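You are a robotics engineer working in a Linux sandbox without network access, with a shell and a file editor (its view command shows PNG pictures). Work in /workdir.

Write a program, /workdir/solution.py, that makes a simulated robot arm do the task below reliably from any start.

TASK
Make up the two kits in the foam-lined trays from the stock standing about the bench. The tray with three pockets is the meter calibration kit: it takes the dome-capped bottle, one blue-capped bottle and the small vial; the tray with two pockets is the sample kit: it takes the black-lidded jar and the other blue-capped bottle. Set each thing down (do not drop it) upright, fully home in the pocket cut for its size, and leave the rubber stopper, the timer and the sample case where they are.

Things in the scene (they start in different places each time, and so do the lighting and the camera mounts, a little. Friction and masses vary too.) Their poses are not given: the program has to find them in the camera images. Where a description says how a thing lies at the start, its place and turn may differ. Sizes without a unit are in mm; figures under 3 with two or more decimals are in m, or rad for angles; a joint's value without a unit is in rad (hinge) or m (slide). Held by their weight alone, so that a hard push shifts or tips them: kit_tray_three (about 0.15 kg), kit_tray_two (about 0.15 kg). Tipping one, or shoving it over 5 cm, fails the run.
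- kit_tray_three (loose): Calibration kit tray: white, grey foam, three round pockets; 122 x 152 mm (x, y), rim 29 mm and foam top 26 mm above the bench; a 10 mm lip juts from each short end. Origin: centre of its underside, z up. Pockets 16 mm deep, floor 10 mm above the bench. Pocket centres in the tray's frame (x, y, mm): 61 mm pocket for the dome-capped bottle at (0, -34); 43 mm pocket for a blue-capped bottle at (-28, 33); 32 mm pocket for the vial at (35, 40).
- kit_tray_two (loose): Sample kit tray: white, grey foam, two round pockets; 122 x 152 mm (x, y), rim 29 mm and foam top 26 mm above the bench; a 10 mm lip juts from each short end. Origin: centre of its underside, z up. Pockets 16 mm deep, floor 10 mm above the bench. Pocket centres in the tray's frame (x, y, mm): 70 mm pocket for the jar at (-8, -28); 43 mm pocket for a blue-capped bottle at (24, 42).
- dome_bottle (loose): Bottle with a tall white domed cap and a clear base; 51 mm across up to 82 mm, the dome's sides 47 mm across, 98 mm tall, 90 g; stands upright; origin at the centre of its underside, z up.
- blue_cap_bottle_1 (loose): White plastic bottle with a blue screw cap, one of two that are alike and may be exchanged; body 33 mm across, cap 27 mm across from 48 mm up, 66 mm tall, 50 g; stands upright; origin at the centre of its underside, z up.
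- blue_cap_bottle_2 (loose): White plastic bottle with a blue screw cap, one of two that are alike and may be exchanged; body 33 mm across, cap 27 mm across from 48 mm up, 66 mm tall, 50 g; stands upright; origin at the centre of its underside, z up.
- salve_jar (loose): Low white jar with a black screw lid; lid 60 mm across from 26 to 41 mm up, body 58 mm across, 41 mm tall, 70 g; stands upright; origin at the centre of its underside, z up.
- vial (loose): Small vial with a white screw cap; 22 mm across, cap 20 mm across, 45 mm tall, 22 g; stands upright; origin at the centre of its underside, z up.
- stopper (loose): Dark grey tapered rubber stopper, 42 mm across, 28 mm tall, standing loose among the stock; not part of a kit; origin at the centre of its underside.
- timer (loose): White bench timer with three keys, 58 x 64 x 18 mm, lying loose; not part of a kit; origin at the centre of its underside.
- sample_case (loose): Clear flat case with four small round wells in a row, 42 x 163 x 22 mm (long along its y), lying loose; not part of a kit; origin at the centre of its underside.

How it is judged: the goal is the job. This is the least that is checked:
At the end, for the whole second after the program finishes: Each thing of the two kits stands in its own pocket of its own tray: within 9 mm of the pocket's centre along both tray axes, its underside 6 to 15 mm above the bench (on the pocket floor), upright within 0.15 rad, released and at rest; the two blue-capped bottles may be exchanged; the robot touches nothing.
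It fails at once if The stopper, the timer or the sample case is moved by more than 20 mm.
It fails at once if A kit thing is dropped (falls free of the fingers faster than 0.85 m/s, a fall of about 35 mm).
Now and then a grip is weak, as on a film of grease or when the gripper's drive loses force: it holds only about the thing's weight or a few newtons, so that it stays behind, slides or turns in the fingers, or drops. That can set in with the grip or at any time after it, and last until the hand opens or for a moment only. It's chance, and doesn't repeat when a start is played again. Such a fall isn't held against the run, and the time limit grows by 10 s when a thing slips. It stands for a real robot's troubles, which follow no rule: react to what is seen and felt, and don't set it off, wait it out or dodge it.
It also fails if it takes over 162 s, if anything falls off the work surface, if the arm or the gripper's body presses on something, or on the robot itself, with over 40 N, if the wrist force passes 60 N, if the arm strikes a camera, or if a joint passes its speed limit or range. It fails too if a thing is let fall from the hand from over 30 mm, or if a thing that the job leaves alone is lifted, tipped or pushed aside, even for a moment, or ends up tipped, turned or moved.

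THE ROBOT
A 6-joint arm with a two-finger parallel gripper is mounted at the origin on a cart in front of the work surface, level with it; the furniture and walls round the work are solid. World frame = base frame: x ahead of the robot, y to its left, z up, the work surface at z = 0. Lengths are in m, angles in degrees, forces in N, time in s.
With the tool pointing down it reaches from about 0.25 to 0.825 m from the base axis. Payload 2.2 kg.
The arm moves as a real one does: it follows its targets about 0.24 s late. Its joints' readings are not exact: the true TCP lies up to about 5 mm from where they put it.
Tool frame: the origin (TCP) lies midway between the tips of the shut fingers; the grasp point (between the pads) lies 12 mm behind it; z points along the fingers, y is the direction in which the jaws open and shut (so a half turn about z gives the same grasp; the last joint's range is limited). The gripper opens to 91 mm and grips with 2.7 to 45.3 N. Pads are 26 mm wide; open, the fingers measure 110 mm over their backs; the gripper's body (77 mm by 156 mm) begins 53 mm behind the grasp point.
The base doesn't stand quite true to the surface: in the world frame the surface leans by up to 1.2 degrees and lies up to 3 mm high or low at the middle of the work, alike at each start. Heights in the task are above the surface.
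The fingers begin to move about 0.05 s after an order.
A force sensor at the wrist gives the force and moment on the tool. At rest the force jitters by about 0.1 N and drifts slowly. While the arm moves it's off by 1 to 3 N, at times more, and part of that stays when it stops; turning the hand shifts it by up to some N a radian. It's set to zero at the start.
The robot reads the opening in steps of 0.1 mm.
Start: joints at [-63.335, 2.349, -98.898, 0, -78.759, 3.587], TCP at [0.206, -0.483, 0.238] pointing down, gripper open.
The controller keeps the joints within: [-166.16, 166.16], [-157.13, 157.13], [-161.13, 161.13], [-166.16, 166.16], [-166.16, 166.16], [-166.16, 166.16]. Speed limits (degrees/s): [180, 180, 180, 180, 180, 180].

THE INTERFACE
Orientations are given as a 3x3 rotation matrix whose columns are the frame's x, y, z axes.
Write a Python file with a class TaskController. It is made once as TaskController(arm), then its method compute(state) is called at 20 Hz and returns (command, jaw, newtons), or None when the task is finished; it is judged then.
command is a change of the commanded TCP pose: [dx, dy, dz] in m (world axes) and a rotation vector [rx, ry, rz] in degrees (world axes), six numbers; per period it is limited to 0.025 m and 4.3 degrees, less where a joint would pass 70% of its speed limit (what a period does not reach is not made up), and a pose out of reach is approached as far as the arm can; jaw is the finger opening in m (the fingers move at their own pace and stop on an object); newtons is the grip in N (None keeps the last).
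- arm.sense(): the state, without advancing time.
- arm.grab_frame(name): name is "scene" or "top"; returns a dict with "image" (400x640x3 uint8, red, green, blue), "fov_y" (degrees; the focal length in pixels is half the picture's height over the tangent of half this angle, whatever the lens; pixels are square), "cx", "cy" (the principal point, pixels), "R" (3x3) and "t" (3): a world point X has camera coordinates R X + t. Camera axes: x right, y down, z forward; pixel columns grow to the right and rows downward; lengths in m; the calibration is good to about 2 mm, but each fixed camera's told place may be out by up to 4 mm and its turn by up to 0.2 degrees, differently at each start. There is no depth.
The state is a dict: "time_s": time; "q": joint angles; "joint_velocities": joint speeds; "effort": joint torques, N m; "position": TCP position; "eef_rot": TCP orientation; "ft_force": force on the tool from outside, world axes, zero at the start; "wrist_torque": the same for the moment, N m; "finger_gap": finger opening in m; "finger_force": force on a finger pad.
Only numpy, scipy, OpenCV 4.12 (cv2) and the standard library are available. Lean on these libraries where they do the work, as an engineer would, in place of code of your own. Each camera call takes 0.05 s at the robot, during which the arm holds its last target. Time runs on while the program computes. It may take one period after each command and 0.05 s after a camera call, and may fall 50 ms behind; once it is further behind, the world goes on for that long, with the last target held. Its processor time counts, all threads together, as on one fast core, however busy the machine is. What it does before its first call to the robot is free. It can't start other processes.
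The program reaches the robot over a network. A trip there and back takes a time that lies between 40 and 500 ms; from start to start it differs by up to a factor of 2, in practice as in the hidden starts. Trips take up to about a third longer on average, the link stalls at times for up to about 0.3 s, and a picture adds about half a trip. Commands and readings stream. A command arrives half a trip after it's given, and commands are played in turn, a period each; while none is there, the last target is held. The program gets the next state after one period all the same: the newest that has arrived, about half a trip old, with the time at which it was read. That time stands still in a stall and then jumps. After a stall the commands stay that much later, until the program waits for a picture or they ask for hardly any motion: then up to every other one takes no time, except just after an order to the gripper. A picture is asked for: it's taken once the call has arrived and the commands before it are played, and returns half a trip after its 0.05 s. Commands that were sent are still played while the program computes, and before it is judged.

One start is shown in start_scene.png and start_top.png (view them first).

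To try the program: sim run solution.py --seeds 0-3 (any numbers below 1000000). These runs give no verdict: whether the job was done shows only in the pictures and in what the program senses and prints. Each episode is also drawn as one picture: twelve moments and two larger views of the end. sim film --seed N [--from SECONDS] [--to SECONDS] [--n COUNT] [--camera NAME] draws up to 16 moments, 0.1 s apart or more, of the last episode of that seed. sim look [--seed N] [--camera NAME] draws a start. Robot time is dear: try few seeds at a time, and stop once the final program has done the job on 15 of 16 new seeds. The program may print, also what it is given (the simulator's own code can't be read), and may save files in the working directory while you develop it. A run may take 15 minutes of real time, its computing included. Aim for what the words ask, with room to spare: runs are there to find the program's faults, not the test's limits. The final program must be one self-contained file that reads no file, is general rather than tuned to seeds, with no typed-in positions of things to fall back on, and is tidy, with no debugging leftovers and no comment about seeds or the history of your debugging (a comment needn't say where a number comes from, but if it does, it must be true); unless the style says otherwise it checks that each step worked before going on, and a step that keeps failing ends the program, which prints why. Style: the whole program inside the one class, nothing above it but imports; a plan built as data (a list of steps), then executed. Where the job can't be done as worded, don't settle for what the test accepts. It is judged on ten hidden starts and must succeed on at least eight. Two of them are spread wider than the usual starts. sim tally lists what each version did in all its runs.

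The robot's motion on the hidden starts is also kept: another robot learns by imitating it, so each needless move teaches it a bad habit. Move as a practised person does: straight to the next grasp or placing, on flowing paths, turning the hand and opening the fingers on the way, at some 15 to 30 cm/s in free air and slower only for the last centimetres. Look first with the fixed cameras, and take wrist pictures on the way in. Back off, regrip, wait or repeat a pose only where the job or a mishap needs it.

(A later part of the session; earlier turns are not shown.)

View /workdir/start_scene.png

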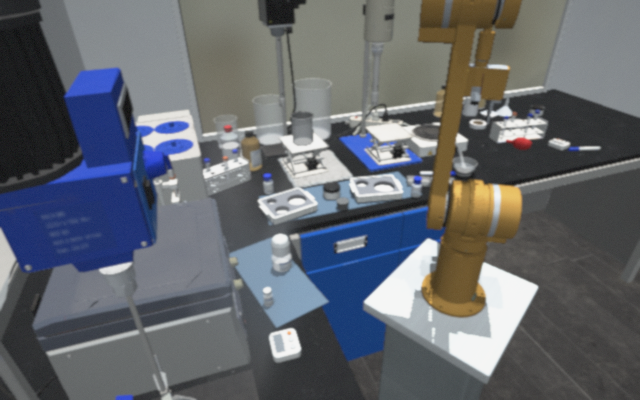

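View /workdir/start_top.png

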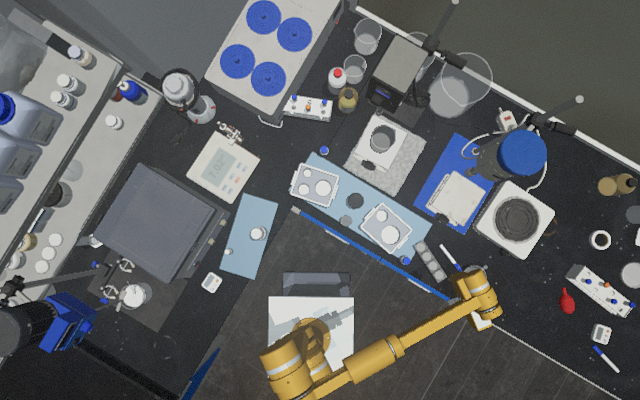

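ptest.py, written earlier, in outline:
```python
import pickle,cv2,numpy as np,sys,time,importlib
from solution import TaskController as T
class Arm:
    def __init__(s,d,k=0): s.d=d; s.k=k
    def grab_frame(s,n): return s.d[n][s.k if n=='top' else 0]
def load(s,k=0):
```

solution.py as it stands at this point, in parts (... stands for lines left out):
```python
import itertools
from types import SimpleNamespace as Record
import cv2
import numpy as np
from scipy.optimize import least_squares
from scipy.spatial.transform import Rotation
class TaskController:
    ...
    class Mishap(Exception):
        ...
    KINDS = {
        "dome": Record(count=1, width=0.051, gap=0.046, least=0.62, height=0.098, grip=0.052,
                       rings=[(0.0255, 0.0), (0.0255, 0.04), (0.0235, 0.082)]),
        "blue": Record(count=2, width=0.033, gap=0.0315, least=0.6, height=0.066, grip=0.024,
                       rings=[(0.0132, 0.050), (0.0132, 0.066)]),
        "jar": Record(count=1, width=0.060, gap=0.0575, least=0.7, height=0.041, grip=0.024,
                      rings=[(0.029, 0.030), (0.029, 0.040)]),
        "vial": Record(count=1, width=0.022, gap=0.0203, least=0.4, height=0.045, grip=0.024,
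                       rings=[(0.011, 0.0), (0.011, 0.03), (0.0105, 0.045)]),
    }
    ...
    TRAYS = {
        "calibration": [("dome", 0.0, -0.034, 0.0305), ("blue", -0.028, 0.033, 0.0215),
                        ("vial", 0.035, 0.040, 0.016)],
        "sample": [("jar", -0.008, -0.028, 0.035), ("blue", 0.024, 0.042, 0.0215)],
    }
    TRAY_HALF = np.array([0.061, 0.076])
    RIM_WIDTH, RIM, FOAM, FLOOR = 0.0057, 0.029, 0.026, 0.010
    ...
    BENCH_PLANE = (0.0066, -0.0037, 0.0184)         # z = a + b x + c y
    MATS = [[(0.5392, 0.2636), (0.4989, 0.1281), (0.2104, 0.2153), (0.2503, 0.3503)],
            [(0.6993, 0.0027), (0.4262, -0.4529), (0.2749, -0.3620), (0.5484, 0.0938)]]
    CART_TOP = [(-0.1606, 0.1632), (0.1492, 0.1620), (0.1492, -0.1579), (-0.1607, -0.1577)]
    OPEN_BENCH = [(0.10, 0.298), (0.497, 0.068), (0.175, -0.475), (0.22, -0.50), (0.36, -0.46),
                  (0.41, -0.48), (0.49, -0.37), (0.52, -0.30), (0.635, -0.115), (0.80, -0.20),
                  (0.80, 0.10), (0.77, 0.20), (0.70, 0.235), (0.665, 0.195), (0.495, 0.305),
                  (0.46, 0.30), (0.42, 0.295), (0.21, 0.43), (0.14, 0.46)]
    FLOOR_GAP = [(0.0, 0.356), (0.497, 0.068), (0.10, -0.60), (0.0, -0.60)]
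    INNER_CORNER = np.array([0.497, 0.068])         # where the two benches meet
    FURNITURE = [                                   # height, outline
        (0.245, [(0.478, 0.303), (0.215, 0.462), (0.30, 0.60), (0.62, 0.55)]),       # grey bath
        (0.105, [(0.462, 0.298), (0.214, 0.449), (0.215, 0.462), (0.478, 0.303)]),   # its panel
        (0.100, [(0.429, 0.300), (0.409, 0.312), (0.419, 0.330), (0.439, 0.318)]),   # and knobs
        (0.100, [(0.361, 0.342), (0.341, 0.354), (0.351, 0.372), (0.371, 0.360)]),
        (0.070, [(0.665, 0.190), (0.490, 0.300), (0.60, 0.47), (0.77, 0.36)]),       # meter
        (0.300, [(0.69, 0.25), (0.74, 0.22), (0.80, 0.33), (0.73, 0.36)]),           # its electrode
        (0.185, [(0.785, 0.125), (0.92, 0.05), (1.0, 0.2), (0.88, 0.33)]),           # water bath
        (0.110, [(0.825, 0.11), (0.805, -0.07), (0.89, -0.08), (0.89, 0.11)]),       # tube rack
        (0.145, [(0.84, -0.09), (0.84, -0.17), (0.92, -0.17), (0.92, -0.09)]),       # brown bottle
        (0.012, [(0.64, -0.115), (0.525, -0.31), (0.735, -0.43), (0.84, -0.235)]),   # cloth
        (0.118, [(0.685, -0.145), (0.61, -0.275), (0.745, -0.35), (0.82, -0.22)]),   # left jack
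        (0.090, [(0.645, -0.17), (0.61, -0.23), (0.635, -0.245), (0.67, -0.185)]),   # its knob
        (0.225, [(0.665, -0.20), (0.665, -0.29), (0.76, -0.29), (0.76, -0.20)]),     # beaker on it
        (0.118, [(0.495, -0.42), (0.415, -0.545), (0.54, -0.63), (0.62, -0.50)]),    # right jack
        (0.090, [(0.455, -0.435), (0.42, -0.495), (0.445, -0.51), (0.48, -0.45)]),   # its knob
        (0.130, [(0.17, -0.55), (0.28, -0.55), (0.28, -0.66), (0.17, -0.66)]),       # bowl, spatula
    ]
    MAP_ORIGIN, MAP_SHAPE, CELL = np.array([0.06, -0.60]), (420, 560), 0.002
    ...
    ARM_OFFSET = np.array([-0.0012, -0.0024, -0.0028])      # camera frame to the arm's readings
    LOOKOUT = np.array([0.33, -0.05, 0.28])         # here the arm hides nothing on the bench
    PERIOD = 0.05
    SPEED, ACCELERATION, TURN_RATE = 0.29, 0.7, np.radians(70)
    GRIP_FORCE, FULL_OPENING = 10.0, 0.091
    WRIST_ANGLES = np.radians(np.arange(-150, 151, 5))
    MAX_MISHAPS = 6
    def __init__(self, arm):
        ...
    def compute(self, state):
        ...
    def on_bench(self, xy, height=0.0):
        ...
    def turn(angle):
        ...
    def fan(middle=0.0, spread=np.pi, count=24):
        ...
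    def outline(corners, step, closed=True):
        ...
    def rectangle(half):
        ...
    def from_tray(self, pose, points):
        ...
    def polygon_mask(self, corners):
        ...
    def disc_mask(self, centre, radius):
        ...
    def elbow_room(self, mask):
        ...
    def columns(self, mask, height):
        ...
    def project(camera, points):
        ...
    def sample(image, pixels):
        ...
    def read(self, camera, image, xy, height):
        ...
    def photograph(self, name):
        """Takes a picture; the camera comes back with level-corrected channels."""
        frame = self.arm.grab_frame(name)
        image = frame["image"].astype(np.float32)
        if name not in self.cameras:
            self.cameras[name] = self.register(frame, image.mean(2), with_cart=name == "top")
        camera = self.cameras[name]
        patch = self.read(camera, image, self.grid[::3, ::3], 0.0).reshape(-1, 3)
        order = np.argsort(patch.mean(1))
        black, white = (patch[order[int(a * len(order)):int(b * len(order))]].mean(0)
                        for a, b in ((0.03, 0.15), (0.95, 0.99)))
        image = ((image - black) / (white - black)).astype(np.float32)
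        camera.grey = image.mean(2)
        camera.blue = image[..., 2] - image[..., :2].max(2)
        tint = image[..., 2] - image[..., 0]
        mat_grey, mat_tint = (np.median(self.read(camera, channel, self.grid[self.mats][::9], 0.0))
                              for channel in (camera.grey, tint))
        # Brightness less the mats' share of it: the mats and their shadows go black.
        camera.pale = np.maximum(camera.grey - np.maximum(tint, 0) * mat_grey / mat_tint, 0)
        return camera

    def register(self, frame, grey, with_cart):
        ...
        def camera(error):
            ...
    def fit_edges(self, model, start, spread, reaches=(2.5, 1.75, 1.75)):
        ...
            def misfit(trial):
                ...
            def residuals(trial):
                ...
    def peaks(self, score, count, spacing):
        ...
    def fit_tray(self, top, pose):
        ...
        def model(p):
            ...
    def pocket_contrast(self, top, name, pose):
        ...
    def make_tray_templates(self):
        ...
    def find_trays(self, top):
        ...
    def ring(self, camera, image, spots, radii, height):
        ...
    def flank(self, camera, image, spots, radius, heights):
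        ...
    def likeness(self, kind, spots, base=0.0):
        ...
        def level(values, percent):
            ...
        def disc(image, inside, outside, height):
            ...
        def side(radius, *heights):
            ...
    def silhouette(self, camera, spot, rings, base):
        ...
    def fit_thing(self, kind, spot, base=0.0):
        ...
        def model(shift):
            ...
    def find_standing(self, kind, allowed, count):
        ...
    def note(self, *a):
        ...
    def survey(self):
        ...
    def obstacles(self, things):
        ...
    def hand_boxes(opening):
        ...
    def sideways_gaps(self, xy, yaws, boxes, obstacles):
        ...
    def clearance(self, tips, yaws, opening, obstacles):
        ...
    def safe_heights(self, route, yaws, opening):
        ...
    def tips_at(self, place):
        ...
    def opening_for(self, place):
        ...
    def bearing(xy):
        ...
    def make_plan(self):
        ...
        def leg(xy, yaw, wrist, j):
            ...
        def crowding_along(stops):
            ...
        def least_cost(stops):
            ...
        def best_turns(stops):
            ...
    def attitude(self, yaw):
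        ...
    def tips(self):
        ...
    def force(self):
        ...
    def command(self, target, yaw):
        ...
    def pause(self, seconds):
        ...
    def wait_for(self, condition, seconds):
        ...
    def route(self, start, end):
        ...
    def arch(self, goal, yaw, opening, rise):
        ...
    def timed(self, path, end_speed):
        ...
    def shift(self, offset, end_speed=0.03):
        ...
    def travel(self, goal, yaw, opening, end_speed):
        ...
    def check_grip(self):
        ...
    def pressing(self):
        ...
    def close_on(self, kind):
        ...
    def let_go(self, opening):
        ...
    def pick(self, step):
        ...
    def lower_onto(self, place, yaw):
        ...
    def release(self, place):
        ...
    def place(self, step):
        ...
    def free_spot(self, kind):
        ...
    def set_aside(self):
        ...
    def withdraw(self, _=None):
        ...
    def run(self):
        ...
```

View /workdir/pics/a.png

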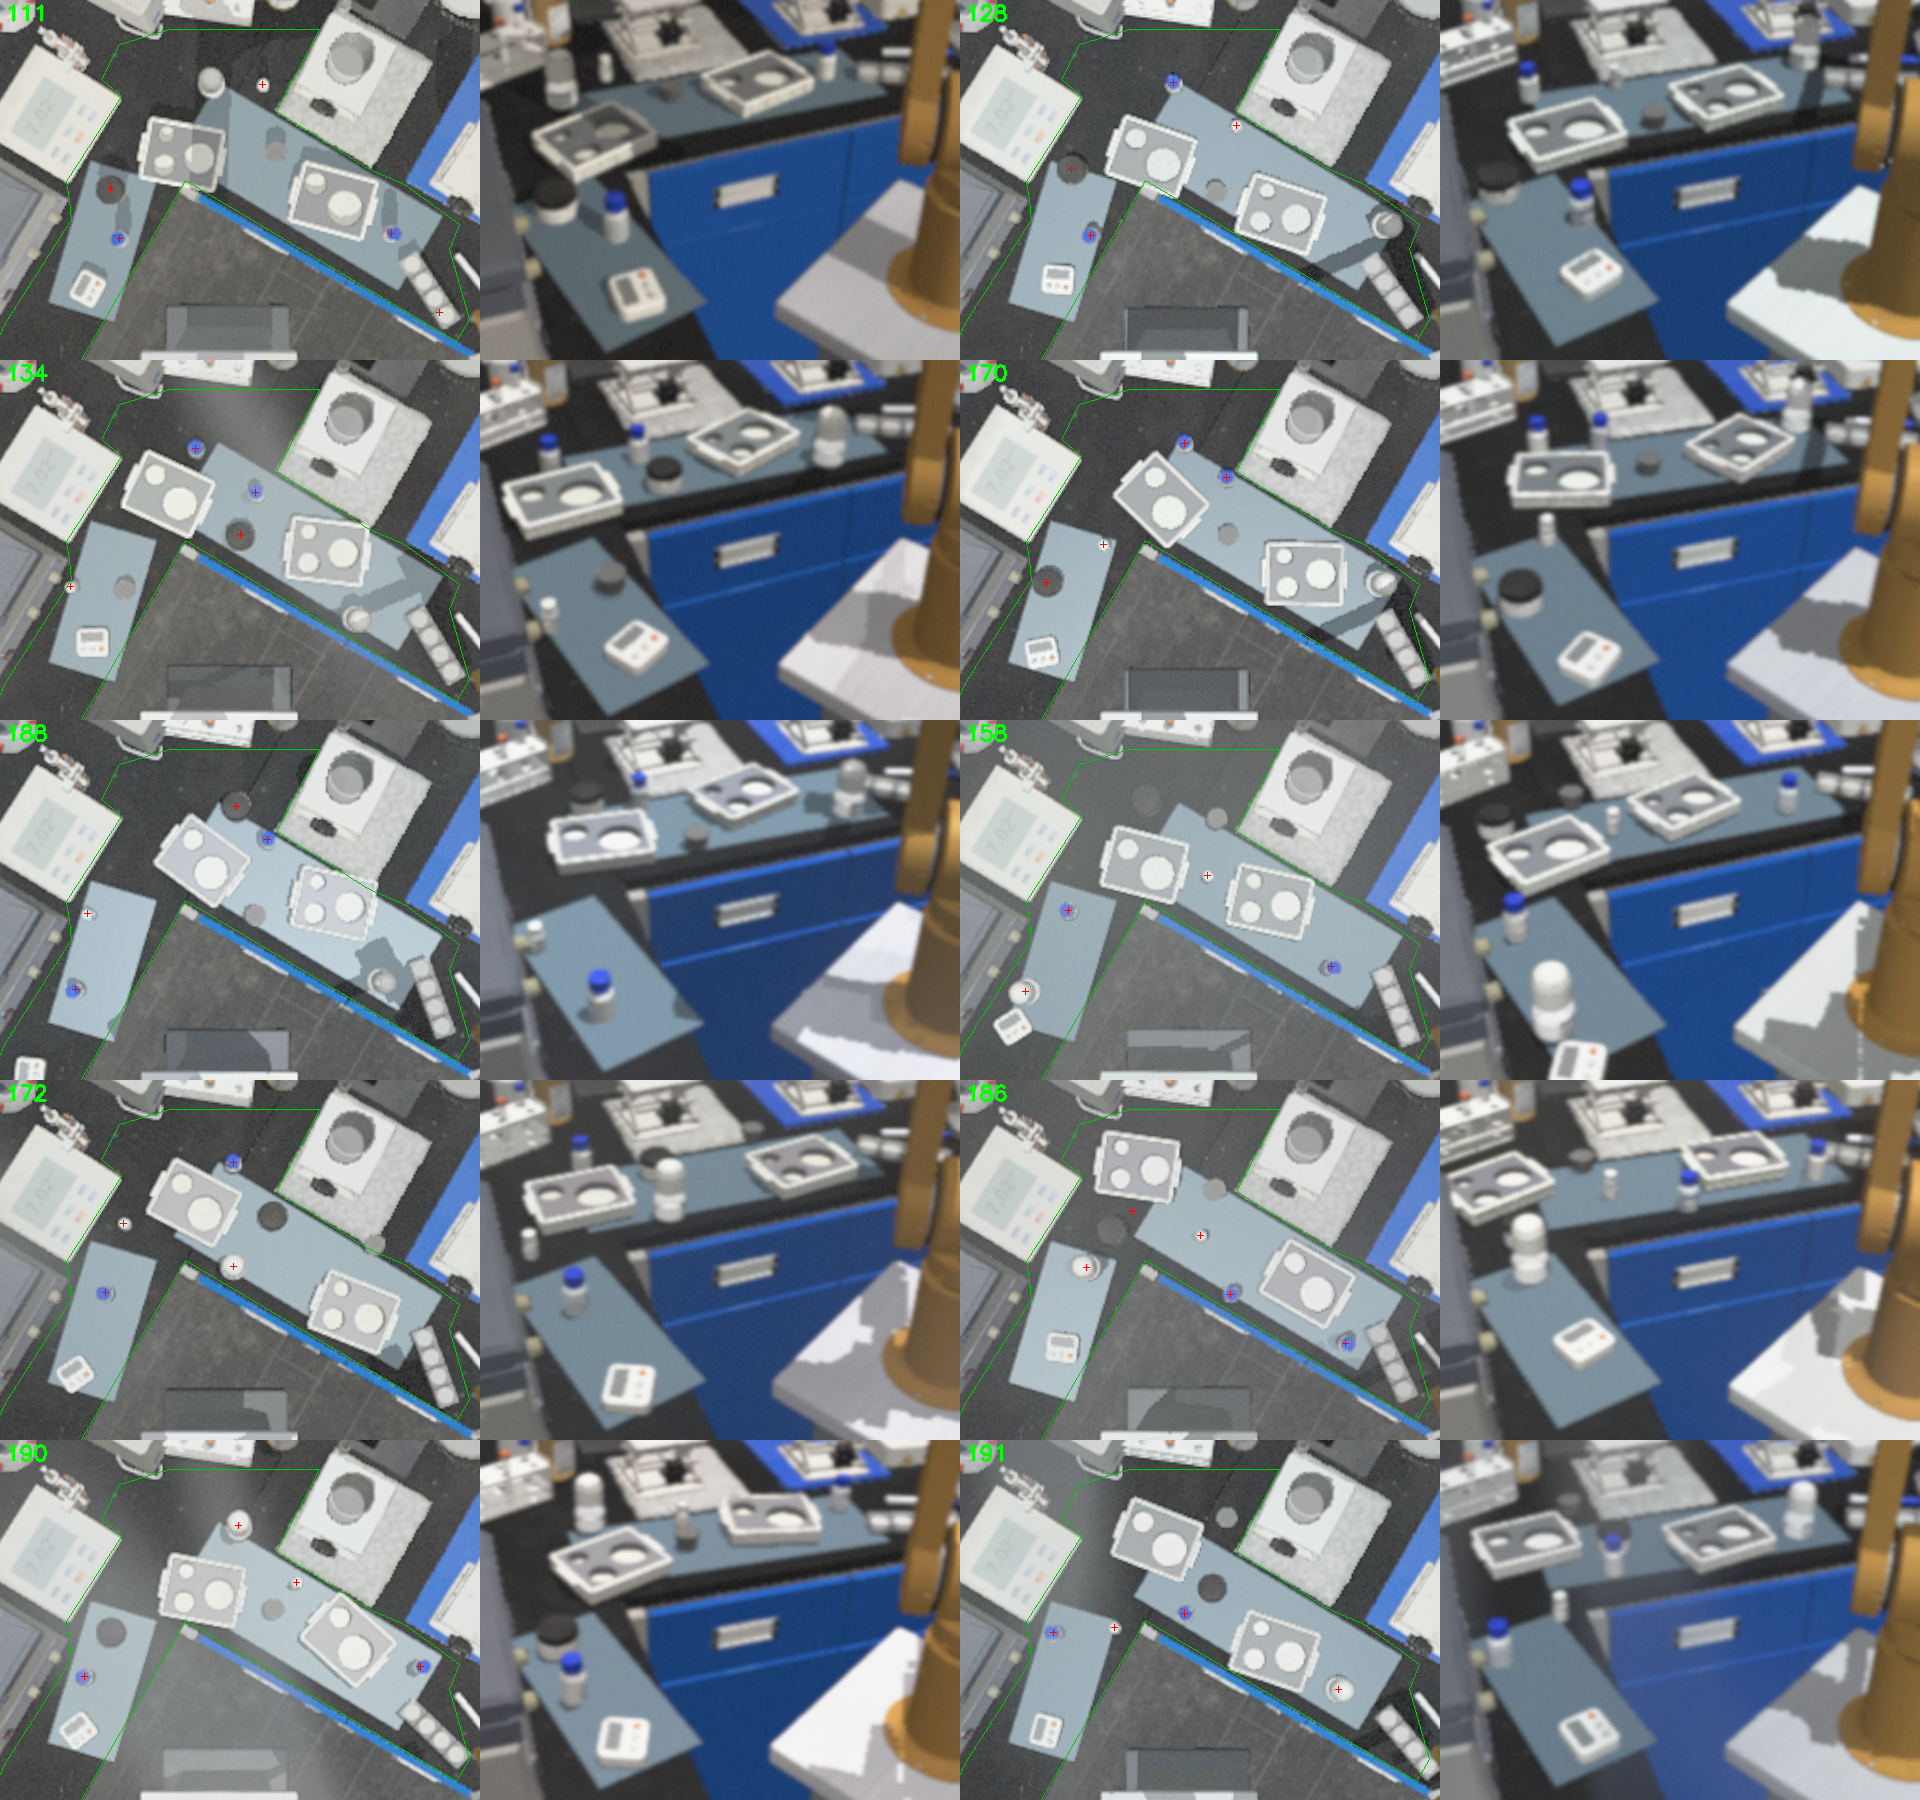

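```bash
cd /workdir; cp solution.py sol_v1.py; grep -n "    def " solution.py; sed -n '/def ring(/,/def obstacles/p' solution.py
```

```text
76:    def __init__(self, arm):
94:    def compute(self, state):
101:    def on_bench(self, xy, height=0.0):
109:    def turn(angle):
113:    def fan(middle=0.0, spread=np.pi, count=24):
119:    def outline(corners, step, closed=True):
132:    def rectangle(half):
135:    def from_tray(self, pose, points):
138:    def polygon_mask(self, corners):
143:    def disc_mask(self, centre, radius):
146:    def elbow_room(self, mask):
150:    def columns(self, mask, height):
160:    def project(camera, points):
165:    def sample(image, pixels):
169:    def read(self, camera, image, xy, height):
174:    def photograph(self, name):
195:    def register(self, frame, grey, with_cart):
206:        def camera(error):
215:    def fit_edges(self, model, start, spread, reaches=(2.5, 1.75, 1.75)):
242:            def misfit(trial):
247:            def residuals(trial):
256:    def peaks(self, score, count, spacing):
262:    def fit_tray(self, top, pose):
265:        def model(p):
271:    def pocket_contrast(self, top, name, pose):
278:    def make_tray_templates(self):
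291:    def find_trays(self, top):
314:    def ring(self, camera, image, spots, radii, height):
319:    def flank(self, camera, image, spots, radius, heights):
326:    def likeness(self, kind, spots, base=0.0):
330:        def level(values, percent):
333:        def disc(image, inside, outside, height):
337:        def side(radius, *heights):
357:    def silhouette(self, camera, spot, rings, base):
366:    def fit_thing(self, kind, spot, base=0.0):
383:        def model(shift):
389:    def find_standing(self, kind, allowed, count):
411:    def note(self, *a):
414:    def survey(self):
441:    def obstacles(self, things):
449:    def hand_boxes(opening):
456:    def sideways_gaps(self, xy, yaws, boxes, obstacles):
465:    def clearance(self, tips, yaws, opening, obstacles):
474:    def safe_heights(self, route, yaws, opening):
492:    def tips_at(self, place):
496:    def opening_for(self, place):
501:    def bearing(xy):
505:    def make_plan(self):
518:        def leg(xy, yaw, wrist, j):
529:        def crowding_along(stops):
535:        def least_cost(stops):
540:        def best_turns(stops):
564:    def attitude(self, yaw):
570:    def tips(self):
574:    def force(self):
577:    def command(self, target, yaw):
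583:    def pause(self, seconds):
587:    def wait_for(self, condition, seconds):
596:    def route(self, start, end):
608:    def arch(self, goal, yaw, opening, rise):
631:    def timed(self, path, end_speed):
651:    def shift(self, offset, end_speed=0.03):
657:    def travel(self, goal, yaw, opening, end_speed):
676:    def check_grip(self):
681:    def pressing(self):
685:    def close_on(self, kind):
705:    def let_go(self, opening):
711:    def pick(self, step):
723:    def lower_onto(self, place, yaw):
736:    def release(self, place):
741:    def place(self, step):
753:    def free_spot(self, kind):
760:    def set_aside(self):
771:    def withdraw(self, _=None):
776:    def run(self):
    def ring(self, camera, image, spots, radii, height):
        """Values on circles round each spot: spots x directions x radii."""
        offsets = self.fan()[:, None] * np.asarray(radii)[:, None]
        return self.read(camera, image, spots[:, None, None] + offsets, height)

    def flank(self, camera, image, spots, radius, heights):
        """Values on the side of upright cylinders that faces the camera: spots x points."""
        toward = camera.place[:2] - spots
        angles = np.arctan2(toward[:, 1], toward[:, 0])[:, None] + np.linspace(-0.6, 0.6, 5)
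        xy = spots[:, None] + radius * np.dstack([np.cos(angles), np.sin(angles)])
        return np.hstack([self.read(camera, image, xy, height) for height in heights])

    def likeness(self, kind, spots, base=0.0):
        """How much each spot looks like a thing of this kind standing there (0: not at all)."""
        top, scene = self.cameras["top"], self.cameras["scene"]

        def level(values, percent):
            return np.percentile(values.reshape(len(spots), -1), percent, axis=1)

        def disc(image, inside, outside, height):
            return (self.ring(top, image, spots, inside, base + height),
                    self.ring(top, image, spots, outside, base + height))

        def side(radius, *heights):
            return self.flank(scene, scene.pale, spots, radius, base + np.array(heights))

        if kind == "blue":
            cap, around = disc(top.blue, (0.003, 0.009), (0.020,), 0.062)
            return 2 * (level(cap, 20) - level(around, 90))
        if kind == "jar":
            lid, around = disc(top.grey, (0.006, 0.016, 0.024), (0.035,), 0.041)
            dark = np.clip((0.33 - level(lid, 95)) / 0.1, 0, 1)
            step = 0.1 * np.tanh(10 * np.abs(around - lid[..., 2:]))
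            band = level(side(0.029, 0.014, 0.019), 50) - level(side(0.030, 0.033, 0.038), 70)
            return dark * (5 * level(step, 30) + step.mean((1, 2)) + 0.5 * np.tanh(2 * band))
        if kind == "dome":
            cap, around = disc(top.pale, (0.004, 0.011, 0.017), (0.034,), 0.080)
            tall = level(side(0.022, 0.03, 0.05, 0.06, 0.07, 0.08), 25)
            return (level(cap, 10) - level(around, 65)) * np.clip(tall / 0.35, 0.3, 1)
        cap, around = disc(top.pale, (0.002, 0.006), (0.019, 0.022), 0.040)
        tall = level(side(0.010, 0.02, 0.03, 0.04), 40)
        return (level(cap, 20) - level(around, 85)) * np.clip(tall / 0.3, 0.5, 1)

    def silhouette(self, camera, spot, rings, base):
        """For each level direction, the point of the rings that is outermost in the picture."""
        rays = self.fan(count=32)
        points = np.array([self.on_bench(spot + radius * rays, base + height)
                           for radius, height in rings])
        pixels = self.project(camera, points)
        outward = pixels[0] - pixels[0].mean(0)
        return points[(pixels * outward).sum(2).argmax(0), np.arange(len(rays))], rays

    def fit_thing(self, kind, spot, base=0.0):
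        """Refines where an upright thing stands from its outline."""
        top, scene = self.cameras["top"], self.cameras["scene"]
        points, rays = self.silhouette(top, spot, self.KINDS[kind].rings, base)
        if kind == "blue":
            parts = [(top, top.blue, points, rays, 0.08)]
        elif kind == "jar":
            lid, around = (self.read(top, top.grey, spot + r * rays, base + 0.04)
                           for r in (0.015, 0.036))
            on_mat = around > np.median(lid) + 0.05
            front = self.fan(np.arctan2(*(scene.place[:2] - spot)[::-1]), 1.2, 16)
            parts = [(top, top.grey, points, np.where(on_mat[:, None], -rays, rays), 0.025),
                     (scene, scene.grey, self.on_bench(spot + 0.029 * front, base + 0.0265),
                      -front, 0.08)]
        else:
            parts = [(top, np.minimum(top.pale, 0.55), points, rays, 0.1)]

        def model(shift):
            return [(camera, image, outline + np.r_[shift, 0], normals, contrast)
                    for camera, image, outline, normals, contrast in parts]

        return spot + self.fit_edges(model, np.zeros(2), [0.004, 0.004])[0]

    def find_standing(self, kind, allowed, count):
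        """Spots of up to count things of one kind standing on the bench."""
        top, size = self.cameras["top"], self.KINDS[kind]
        plan = self.read(top, {"blue": top.blue, "jar": top.grey}.get(kind, top.pale), self.grid,
                         size.height)
        allowed = self.elbow_room(allowed) > 0.25 * size.width
        if kind == "jar":
            rough = cv2.erode((plan < 0.33).astype(np.uint8), np.ones((15, 15))) > 0
            rough[1::2] = rough[:, 1::2] = False
        else:
            blobs = [cv2.GaussianBlur(plan, (0, 0), k * size.width / self.CELL) for k in (0.2, 0.5)]
            rough = np.zeros(self.MAP_SHAPE, np.uint8)
            rough[self.peaks((blobs[0] - blobs[1]) * allowed, 24, size.width)] = 1
            rough = cv2.dilate(rough, np.ones((7, 7))) > 0
        rough &= allowed
        score = np.zeros(self.MAP_SHAPE, np.float32)
        score[rough] = self.likeness(kind, self.grid[rough])
        cells = self.peaks(score, count + 1, 2 * size.width)
        self.note(kind, score[cells].round(2))
        return [self.fit_thing(kind, spot)
                for spot, value in zip(self.grid[cells][:count], score[cells]) if value > self.KINDS[kind].least]

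    def note(self, *a):
        print(*a)

    def survey(self):
        """Finds the trays, the things still to be packed and whatever else is in the way."""
        top, _ = self.photograph("top"), self.photograph("scene")
        if self.trays:
            self.trays = {name: self.fit_tray(top, pose)[0] for name, pose in self.trays.items()}
        else:
            self.trays = self.find_trays(top)
        self.pockets = [Record(kind=kind, name=f"{kind} pocket of the {name} tray",
                               xy=self.from_tray(pose, (x, y)), base=self.FLOOR)
                        for name, pose in self.trays.items() for kind, x, y, _ in self.TRAYS[name]]
        footprints = np.any([self.polygon_mask(self.from_tray(pose, self.rectangle(half)))
                             for pose in self.trays.values()
                             for half in (self.TRAY_HALF + 0.002, (0.032, 0.087))], 0)
        allowed = self.open_bench & (self.elbow_room(~footprints) > 0.003)
        self.stock = []
        for kind, size in self.KINDS.items():
            wanted = size.count - sum(p.kind == kind for p in self.packed)
            for spot in self.find_standing(kind, allowed, wanted):
                self.stock.append(Record(kind=kind, xy=spot, base=0.0))
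                allowed &= ~self.disc_mask(spot, size.width / 2 + 0.014)
        clutter = ((self.read(top, top.pale, self.grid, 0.02) > 0.2) & allowed).astype(np.uint8)
        clutter = cv2.morphologyEx(clutter, cv2.MORPH_OPEN, np.ones((4, 4))) > 0
        self.clutter = footprints | clutter
        self.fixtures = np.vstack([self.furniture, self.columns(self.clutter, self.RIM)])

    # ------------------------------------------------------------------ keeping clear

    def obstacles(self, things):
```

```bash
cd /workdir; python3 - <<'E'
s=open('solution.py').read()
a=s.index("    def ring(self"); b=s.index("    def silhouette")
s=s[:a]+'''    def ring(self, image, spots, radii, height):
        """Top-view values on circles round each spot: spots x (directions and radii)."""
        offsets = (self.fan()[:, None] * np.asarray(radii)[:, None]).reshape(-1, 2)
        return self.read(self.cameras["top"], image, spots[:, None] + offsets, height)

    def flank(self, spots, radius, heights):
        """Paleness of the side of upright cylinders that faces the scene camera: spots x points."""
        scene = self.cameras["scene"]
        toward = scene.place[:2] - spots
        angles = np.arctan2(toward[:, 1], toward[:, 0])[:, None] + np.linspace(-0.6, 0.6, 5)
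        xy = spots[:, None] + radius * np.dstack([np.cos(angles), np.sin(angles)])
        return np.hstack([self.read(scene, scene.pale, xy, height) for height in heights])

    def cap_likeness(self, kind, spots, base):
        """How much each spot looks like the cap of a bottle or vial standing there, 0 to 1."""
        top = self.cameras["top"]

        def level(values, percent):
            return np.percentile(values, percent, axis=1)

        def enough(values, full):
            return np.clip(values / full, 0, 1)

        if kind == "blue":
            cap = level(self.ring(top.blue, spots, (0.003, 0.009), base + 0.062), 20)
            around = level(self.ring(top.blue, spots, (0.020,), base + 0.062), 90)
            return enough(cap - around, 0.75)
        if kind == "dome":
            cap = level(self.ring(top.pale, spots, (0.004, 0.011, 0.017), base + 0.082), 15)
            foot = level(self.ring(top.pale, spots, (0.022,), base + 0.025), 15)
            around = level(np.minimum(self.ring(top.pale, spots, (0.031,), base),
                                      self.ring(top.pale, spots, (0.029,), base + 0.082)), 70)
            side = level(self.flank(spots, 0.021, base + np.arange(0.03, 0.09, 0.01)), 30)
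            solid = np.tanh(cap / 0.25) * np.tanh(foot / 0.15) * (0.3 + 0.7 * enough(side, 0.25))
        else:
            cap = level(self.ring(top.pale, spots, (0.002, 0.006), base + 0.040), 20)
            around = level(self.ring(top.pale, spots, (0.019, 0.022), base + 0.040), 80)
            side = level(self.flank(spots, 0.010, base + np.array([0.02, 0.03, 0.04])), 40)
            solid = np.tanh(cap / 0.4) * (0.6 + 0.4 * enough(side, 0.25))
        return solid * np.clip(1 - around / (cap + 0.01), 0, 1)

    def lid_likeness(self, base):
        """Map of how much the edges round each cell form the circle of the jar's dark lid."""
        top = self.cameras["top"]
        plan = self.read(top, cv2.GaussianBlur(top.grey, (0, 0), 0.7), self.grid, base + 0.038)
        slope = cv2.Sobel(plan, -1, 0, 1) + 1j * cv2.Sobel(plan, -1, 1, 0)
        edges = slope ** 2 / (np.abs(slope) ** 2 + 0.035 ** 2)     # direction only, either polarity
        rows, cols = np.mgrid[-18:19, -18:19] * self.CELL
        circle = np.exp(-((np.hypot(rows, cols) - 0.0285) / 0.002) ** 2)
        kernel = circle / circle.sum() * np.exp(2j * np.arctan2(cols, rows))
        roundness = sum(cv2.filter2D(part(edges).astype(np.float32), -1, part(kernel).astype(np.float32))
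                        for part in (np.real, np.imag))
        ragged = cv2.blur(np.abs(edges).astype(np.float32) * (np.abs(slope) > 0.12), (17, 17))
        return roundness * (1 - ragged) * np.clip((0.55 - cv2.blur(plan, (15, 15))) / 0.1, 0, 1)

    def likeness(self, kind, allowed, base=0.0):
        """Map of how much a thing of this kind seems to stand on each allowed cell, 0 to 1."""
        if kind == "jar":
            return self.lid_likeness(base) * allowed
        top, size = self.cameras["top"], self.KINDS[kind]
        plan = self.read(top, top.blue if kind == "blue" else top.pale, self.grid, base + 0.85 * size.height)
        narrow, wide = (cv2.GaussianBlur(plan, (0, 0), k * size.width / self.CELL) for k in (0.2, 0.5))
        blobs = np.zeros(self.MAP_SHAPE, np.uint8)
        blobs[self.peaks((narrow - wide) * allowed, 24, size.width)] = 1
        likely = (cv2.dilate(blobs, np.ones((7, 7))) > 0) & allowed
        score = np.zeros(self.MAP_SHAPE, np.float32)
        if likely.any():
            score[likely] = self.cap_likeness(kind, self.grid[likely], base)
        return score

'''+s[b:]
a=s.index('        top, size = self.cameras["top"], self.KINDS[kind]\n        plan = self.read(top, {"blue"'); b=s.index("        self.note(kind, score")
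s=s[:a]+'''        size = self.KINDS[kind]
        score = self.likeness(kind, self.elbow_room(allowed) > 0.15 * size.width)
        cells = self.peaks(score, count + 1, 2 * size.width)
'''+s[b:]
s=s.replace("if value > self.KINDS[kind].least]","if value > size.least]")
import re
s=re.sub(r"least=0\.\d+","least=0.1",s)
s=s.replace("camera.pale = np.maximum(camera.grey - np.maximum(tint, 0) * mat_grey / mat_tint, 0)","colour = np.maximum(tint * mat_grey / mat_tint, -tint - 0.1).clip(0)\n        camera.pale = (camera.grey - colour).clip(0)")
open('solution.py','w').write(s)
E
cat > t7.py <<'E'
from ptest import *
from multiprocessing import Pool
cv2.setNumThreads(1)
def f(s):
    c=load(s); c.survey(); return s,{k:v for k,v in c.notes},[(t.kind,t.xy) for t in c.stock]
if __name__=='__main__':
    R=Pool(4).map(f,list(range(24))+list(range(100,200)))
    for k,n in(('dome',1),('blue',2),('jar',1),('vial',1)):
        v=[(float(r[1][k][n-1]),float(r[1][k][n]) if len(r[1][k])>n else 0,r[0]) for r in R]
        p=lambda L:' '.join('%d:%.2f/%.2f'%(s,a,b) for a,b,s in L[:7])
        print(k,'\n lowest',p(sorted(v)),'\n rival ',p(sorted(v,key=lambda x:-x[1])),'\n margin',p(sorted(v,key=lambda x:x[0]-x[1])))
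    pickle.dump(R,open('det.pkl','wb'))
E
OMP_NUM_THREADS=1 python3 t7.py
```

```text
dome 
 lowest 128:0.53/0.26 190:0.93/0.39 17:0.94/0.43 138:0.94/0.51 100:0.95/0.78 131:0.96/0.41 174:0.96/0.58 
 rival  6:1.00/0.96 125:0.99/0.96 114:1.00/0.91 137:1.00/0.90 158:1.00/0.89 113:0.99/0.88 161:0.99/0.87 
 margin 125:0.99/0.96 6:1.00/0.96 114:1.00/0.91 137:1.00/0.90 113:0.99/0.88 158:1.00/0.89 161:0.99/0.87
blue 
 lowest 151:0.57/0.01 184:0.59/0.00 117:0.59/0.02 177:0.61/0.03 191:0.64/0.00 130:0.68/0.00 134:0.68/0.00 
 rival  157:0.76/0.07 143:0.85/0.06 166:0.78/0.05 171:0.93/0.05 187:0.80/0.05 189:0.79/0.05 137:0.86/0.04 
 margin 151:0.57/0.01 117:0.59/0.02 177:0.61/0.03 184:0.59/0.00 191:0.64/0.00 130:0.68/0.00 134:0.68/0.00
jar 
 lowest 143:0.63/0.35 188:0.69/0.48 197:0.69/0.48 127:0.70/0.42 158:0.70/0.42 160:0.70/0.44 0:0.71/0.42 
 rival  180:0.97/0.56 163:0.95/0.55 179:0.79/0.55 181:0.90/0.53 133:0.97/0.52 135:0.72/0.52 154:0.84/0.51 
 margin 135:0.72/0.52 188:0.69/0.48 197:0.69/0.48 179:0.79/0.55 160:0.70/0.44 175:0.77/0.49 127:0.70/0.42
vial 
 lowest 177:0.75/0.43 7:0.85/0.32 21:0.89/0.37 183:0.90/0.33 108:0.92/0.33 14:0.92/0.34 115:0.92/0.41 
 rival  197:0.97/0.48 15:0.94/0.47 122:0.98/0.46 159:0.96/0.46 160:0.98/0.46 169:0.96/0.46 6:0.96/0.45 
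 margin 177:0.75/0.43 15:0.94/0.47 185:0.93/0.44 197:0.97/0.48 159:0.96/0.46 169:0.96/0.46 125:0.95/0.45
```

```bash
cd /workdir; cat > t8.py <<'E'
from ptest import *
from multiprocessing import Pool
cv2.setNumThreads(1)
def f(s):
    c=load(s); c.survey(); top=c.cameras['top']
    al=c.open_bench.copy()
    for p in c.trays.values(): al&=~c.polygon_mask(c.from_tray(p,c.rectangle(c.TRAY_HALF+[.012,.02])))
    sc=c.likeness('dome',c.elbow_room(al)>.007); cells=c.peaks(sc,3,.1); sp=c.grid[cells]; P=np.percentile
    F=np.c_[sc[cells],P(c.ring(top.pale,sp,(.004,.011,.017),.082),15,1),P(c.ring(top.pale,sp,(.022,),.025),15,1),P(c.ring(top.pale,sp,(.0245,),.025),50,1),P(c.ring(top.pale,sp,(.018,),.025),50,1),P(c.flank(sp,.021,np.arange(.03,.09,.01)),30,1),P(c.flank(sp,.024,[.012,.02,.028]),50,1)]
    return s,F,[crop(c,n,x,RG['dome']) for x in sp[:2] for n in('top','scene')]
if __name__=='__main__':
    R=Pool(4).map(f,list(range(24))+list(range(100,200))); np.set_printoptions(precision=2)
    T_=np.array([r[1][0] for r in R]); print('true',np.percentile(T_,[0,2,10,50],0))
    R.sort(key=lambda r:-r[1][1,0] if len(r[1])>1 else 0)
    for r in R[:30]: print(r[0],r[1][0],r[1][1])
    cv2.imwrite('pics/a.png',cv2.resize(np.vstack([np.hstack(sum([r[2] for r in R[i:i+3]],[])) for i in range(0,30,3)]),None,fx=2,fy=2))
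E
OMP_NUM_THREADS=1 python3 t8.py
```

View /workdir/pics/a.png

```text
true [[0.53 0.56 0.49 0.42 0.55 0.38 0.36]
 [0.94 0.62 0.5  0.45 0.6  0.45 0.39]
 [0.98 0.82 0.55 0.53 0.64 0.5  0.57]
 [1.   0.87 0.62 0.68 0.75 0.66 0.76]]
125 [0.99 0.9  0.54 0.45 0.86 0.48 0.68] [0.96 0.83 0.55 0.8  0.84 0.55 0.96]
6 [1.   0.88 0.63 0.62 0.71 0.73 0.83] [0.96 0.89 0.45 0.67 0.92 0.47 1.03]
114 [1.   0.94 0.6  0.75 0.67 0.72 0.84] [0.91 0.88 0.61 0.75 0.92 0.56 1.04]
137 [1.   0.94 0.64 0.68 0.84 0.67 0.69] [0.9  0.73 0.5  0.75 0.87 0.5  1.03]
158 [1.   0.83 0.67 0.69 0.63 0.73 0.86] [0.89 0.71 0.34 0.46 0.83 0.62 1.07]
113 [0.99 0.85 0.55 0.76 0.68 0.54 0.39] [0.88 0.82 0.42 0.67 0.98 0.39 1.04]
161 [0.99 0.87 0.64 0.7  0.64 0.61 0.5 ] [0.87 0.83 0.44 0.79 0.93 0.28 1.05]
108 [1.   0.85 0.62 0.68 0.71 0.7  0.58] [0.85 0.82 0.47 0.71 0.85 0.51 1.04]
185 [1.   0.98 0.63 0.67 0.72 0.56 0.67] [0.84 0.85 0.27 0.71 0.87 0.32 1.02]
105 [0.99 0.92 0.61 0.78 0.74 0.49 0.71] [0.84 0.84 0.44 0.63 0.86 0.27 1.04]
173 [0.99 0.87 0.6  0.69 0.62 0.68 0.78] [0.84 0.82 0.42 0.63 0.91 0.36 1.04]
107 [1.   0.88 0.63 0.55 0.72 0.63 0.47] [0.83 0.91 0.53 0.65 0.91 0.37 1.01]
182 [0.99 0.86 0.61 0.56 0.75 0.7  0.57] [0.83 0.48 0.24 0.5  0.61 0.27 0.54]
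116 [0.98 0.94 0.57 0.66 0.85 0.68 0.77] [0.81 0.93 0.52 0.62 0.89 0.35 1.01]
103 [1.   0.9  0.6  0.66 0.85 0.53 0.36] [0.81 0.88 0.35 0.6  0.9  0.35 1.06]
15 [1.   0.96 0.6  0.65 0.77 0.6  0.71] [0.8  0.89 0.32 0.64 0.84 0.23 1.03]
166 [1.   0.86 0.63 0.62 0.67 0.56 0.74] [0.8  0.87 0.49 0.64 0.85 0.55 1.05]
169 [0.97 0.94 0.62 0.53 0.93 0.62 0.73] [0.8  0.84 0.47 0.78 0.87 0.46 0.91]
171 [0.99 0.93 0.53 0.49 0.91 0.68 0.6 ] [0.8  0.78 0.44 0.58 0.9  0.39 1.01]
8 [1.   0.95 0.62 0.77 0.72 0.65 0.64] [0.79 0.91 0.76 0.86 0.89 0.45 0.95]
100 [0.95 0.87 0.57 0.71 0.64 0.46 0.65] [0.78 0.87 0.56 0.8  0.93 0.43 1.05]
170 [0.98 0.57 0.55 0.58 0.68 0.66 0.82] [0.77 0.78 0.37 0.66 0.85 0.35 1.11]
4 [1.   0.96 0.64 0.65 0.9  0.6  0.75] [0.77 0.65 0.19 0.74 0.89 0.59 1.02]
167 [1.   0.89 0.59 0.67 0.79 0.55 0.7 ] [0.77 0.86 0.37 0.64 0.84 0.48 1.  ]
195 [1.   0.87 0.61 0.45 0.84 0.7  0.82] [0.76 0.77 0.41 0.51 0.79 0.39 1.  ]
104 [0.99 0.8  0.62 0.66 0.67 0.64 0.77] [0.76 0.82 0.32 0.52 0.84 0.41 1.06]
191 [1.   0.87 0.64 0.76 0.74 0.83 0.84] [0.76 0.55 0.18 0.51 0.74 0.23 0.61]
152 [1.   0.94 0.65 0.8  0.75 0.7  0.79] [0.75 0.87 0.43 0.71 0.92 0.32 1.12]
145 [0.99 0.89 0.63 0.63 0.74 0.5  0.4 ] [0.75 0.83 0.55 0.63 0.87 0.53 1.01]
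149 [0.99 0.86 0.57 0.73 0.77 0.76 0.84] [0.75 0.88 0.28 0.58 0.88 0.29 1.09]
```

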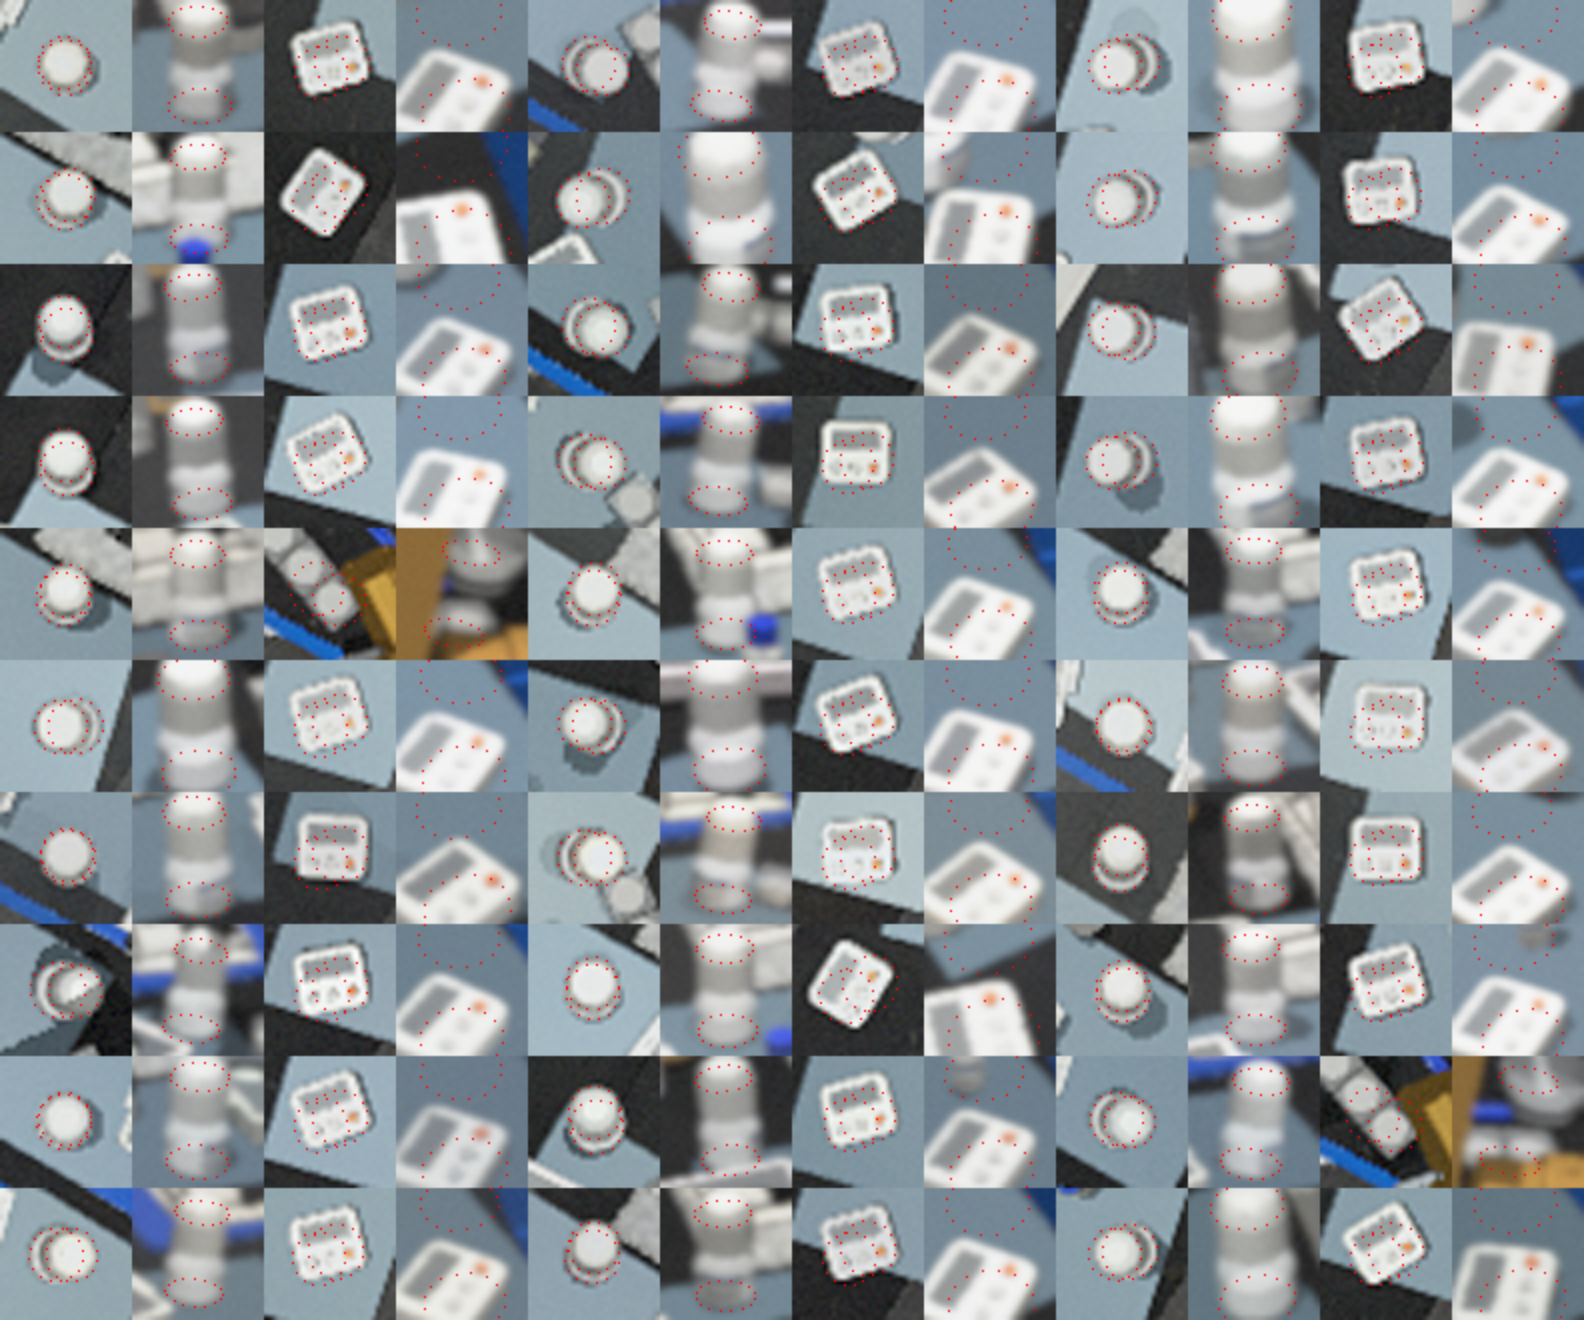

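```bash
cd /workdir; python3 - <<'E'
s=open('solution.py').read()
s=s.replace('''            side = level(self.flank(spots, 0.021, base + np.arange(0.03, 0.09, 0.01)), 30)
            solid = np.tanh(cap / 0.25) * np.tanh(foot / 0.15) * (0.3 + 0.7 * enough(side, 0.25))
''','''            side = level(self.flank(spots, 0.021, base + np.arange(0.03, 0.09, 0.01)), 30)
            crown = level(self.flank(spots, -0.008, [base + 0.092]), 30)
            solid = (np.tanh(cap / 0.25) * np.tanh(foot / 0.2)
                     * (0.3 + 0.7 * enough(np.minimum(side, crown), 0.35)))
''')
a=s.index("    def lid_likeness"); b=s.index("    def silhouette")
s=s[:a]+'''    def roundness(self, plan, radius):
        """Map of how well the edges round each cell form a circle, whatever their contrast."""
        plan = cv2.GaussianBlur(plan, (0, 0), 1.3)
        slope = cv2.Sobel(plan, -1, 0, 1) + 1j * cv2.Sobel(plan, -1, 1, 0)
        edges = slope ** 2 / (np.abs(slope) ** 2 + 0.035 ** 2)
        rows, cols = np.mgrid[-18:19, -18:19] * self.CELL
        circle = np.exp(-((np.hypot(rows, cols) - radius) / 0.002) ** 2)
        kernel = circle / circle.sum() * np.exp(2j * np.arctan2(cols, rows))
        return sum(cv2.filter2D(np.float32(part(edges)), -1, np.float32(part(kernel)))
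                   for part in (np.real, np.imag))

    def likeness(self, kind, allowed, base=0.0):
        """Map of how much a thing of this kind seems to stand on each allowed cell, 0 to 1."""
        top, size = self.cameras["top"], self.KINDS[kind]
        image = {"blue": top.blue, "jar": top.grey}.get(kind, top.pale)
        plan = self.read(top, image, self.grid, base + size.rings[-1][1] - 0.002)
        if kind == "jar":
            square = np.ones((15, 15))
            brightest, darkest = cv2.dilate(plan, square), cv2.erode(plan, square)
            plain = np.clip((0.55 - brightest) / 0.1, 0, 1) * np.clip(1.5 - 5 * (brightest - darkest), 0, 1)
            return self.roundness(plan, 0.0285) * plain * allowed
        narrow, wide = (cv2.GaussianBlur(plan, (0, 0), k * size.width / self.CELL) for k in (0.2, 0.5))
        blobs = np.zeros(self.MAP_SHAPE, bool)
        blobs[self.peaks((narrow - wide) * allowed, 20, size.width)] = True
        likely = (self.elbow_room(~blobs) < 0.003 + size.width / 6) & allowed
        score = np.zeros(self.MAP_SHAPE, np.float32)
        if likely.any():
            score[likely] = self.cap_likeness(kind, self.grid[likely], base)
        if kind == "dome":
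            score *= np.clip(self.roundness(plan, 0.022) / 0.8, 0.3, 1)
        return score

'''+s[b:]
open('solution.py','w').write(s)
E
OMP_NUM_THREADS=1 python3 t7.py
```

```text
dome 
 lowest 128:0.86/0.21 138:0.93/0.19 190:0.93/0.23 17:0.94/0.12 100:0.95/0.12 102:0.95/0.17 131:0.95/0.17 
 rival  182:0.98/0.47 113:0.99/0.40 191:0.99/0.38 140:0.98/0.35 23:0.97/0.33 7:0.99/0.32 163:0.99/0.31 
 margin 182:0.98/0.47 113:0.99/0.40 191:0.99/0.38 140:0.98/0.35 23:0.97/0.33 128:0.86/0.21 156:0.96/0.29
blue 
 lowest 151:0.57/0.01 184:0.59/0.00 117:0.59/0.02 177:0.61/0.03 191:0.64/0.00 130:0.68/0.00 134:0.68/0.00 
 rival  157:0.76/0.07 143:0.85/0.06 166:0.78/0.05 171:0.93/0.05 187:0.80/0.05 189:0.79/0.05 137:0.86/0.04 
 margin 151:0.57/0.01 117:0.59/0.02 177:0.61/0.03 184:0.59/0.00 191:0.64/0.00 130:0.68/0.00 134:0.68/0.00
jar 
 lowest 143:0.66/0.36 197:0.69/0.39 127:0.70/0.40 158:0.70/0.42 160:0.71/0.45 188:0.71/0.48 177:0.74/0.37 
 rival  163:0.96/0.57 179:0.80/0.57 135:0.74/0.56 180:0.98/0.56 120:0.97/0.53 193:0.81/0.53 133:0.97/0.52 
 margin 135:0.74/0.56 188:0.71/0.48 179:0.80/0.57 160:0.71/0.45 158:0.70/0.42 193:0.81/0.53 175:0.78/0.49
vial 
 lowest 177:0.75/0.41 7:0.85/0.25 21:0.89/0.33 183:0.90/0.30 14:0.92/0.29 108:0.92/0.35 115:0.92/0.37 
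 rival  197:0.97/0.47 10:0.98/0.45 17:0.96/0.45 169:0.96/0.45 6:0.96/0.43 122:0.98/0.43 160:0.98/0.41 
 margin 177:0.75/0.41 197:0.97/0.47 17:0.96/0.45 169:0.96/0.45 171:0.92/0.40 6:0.96/0.43 10:0.98/0.45
```

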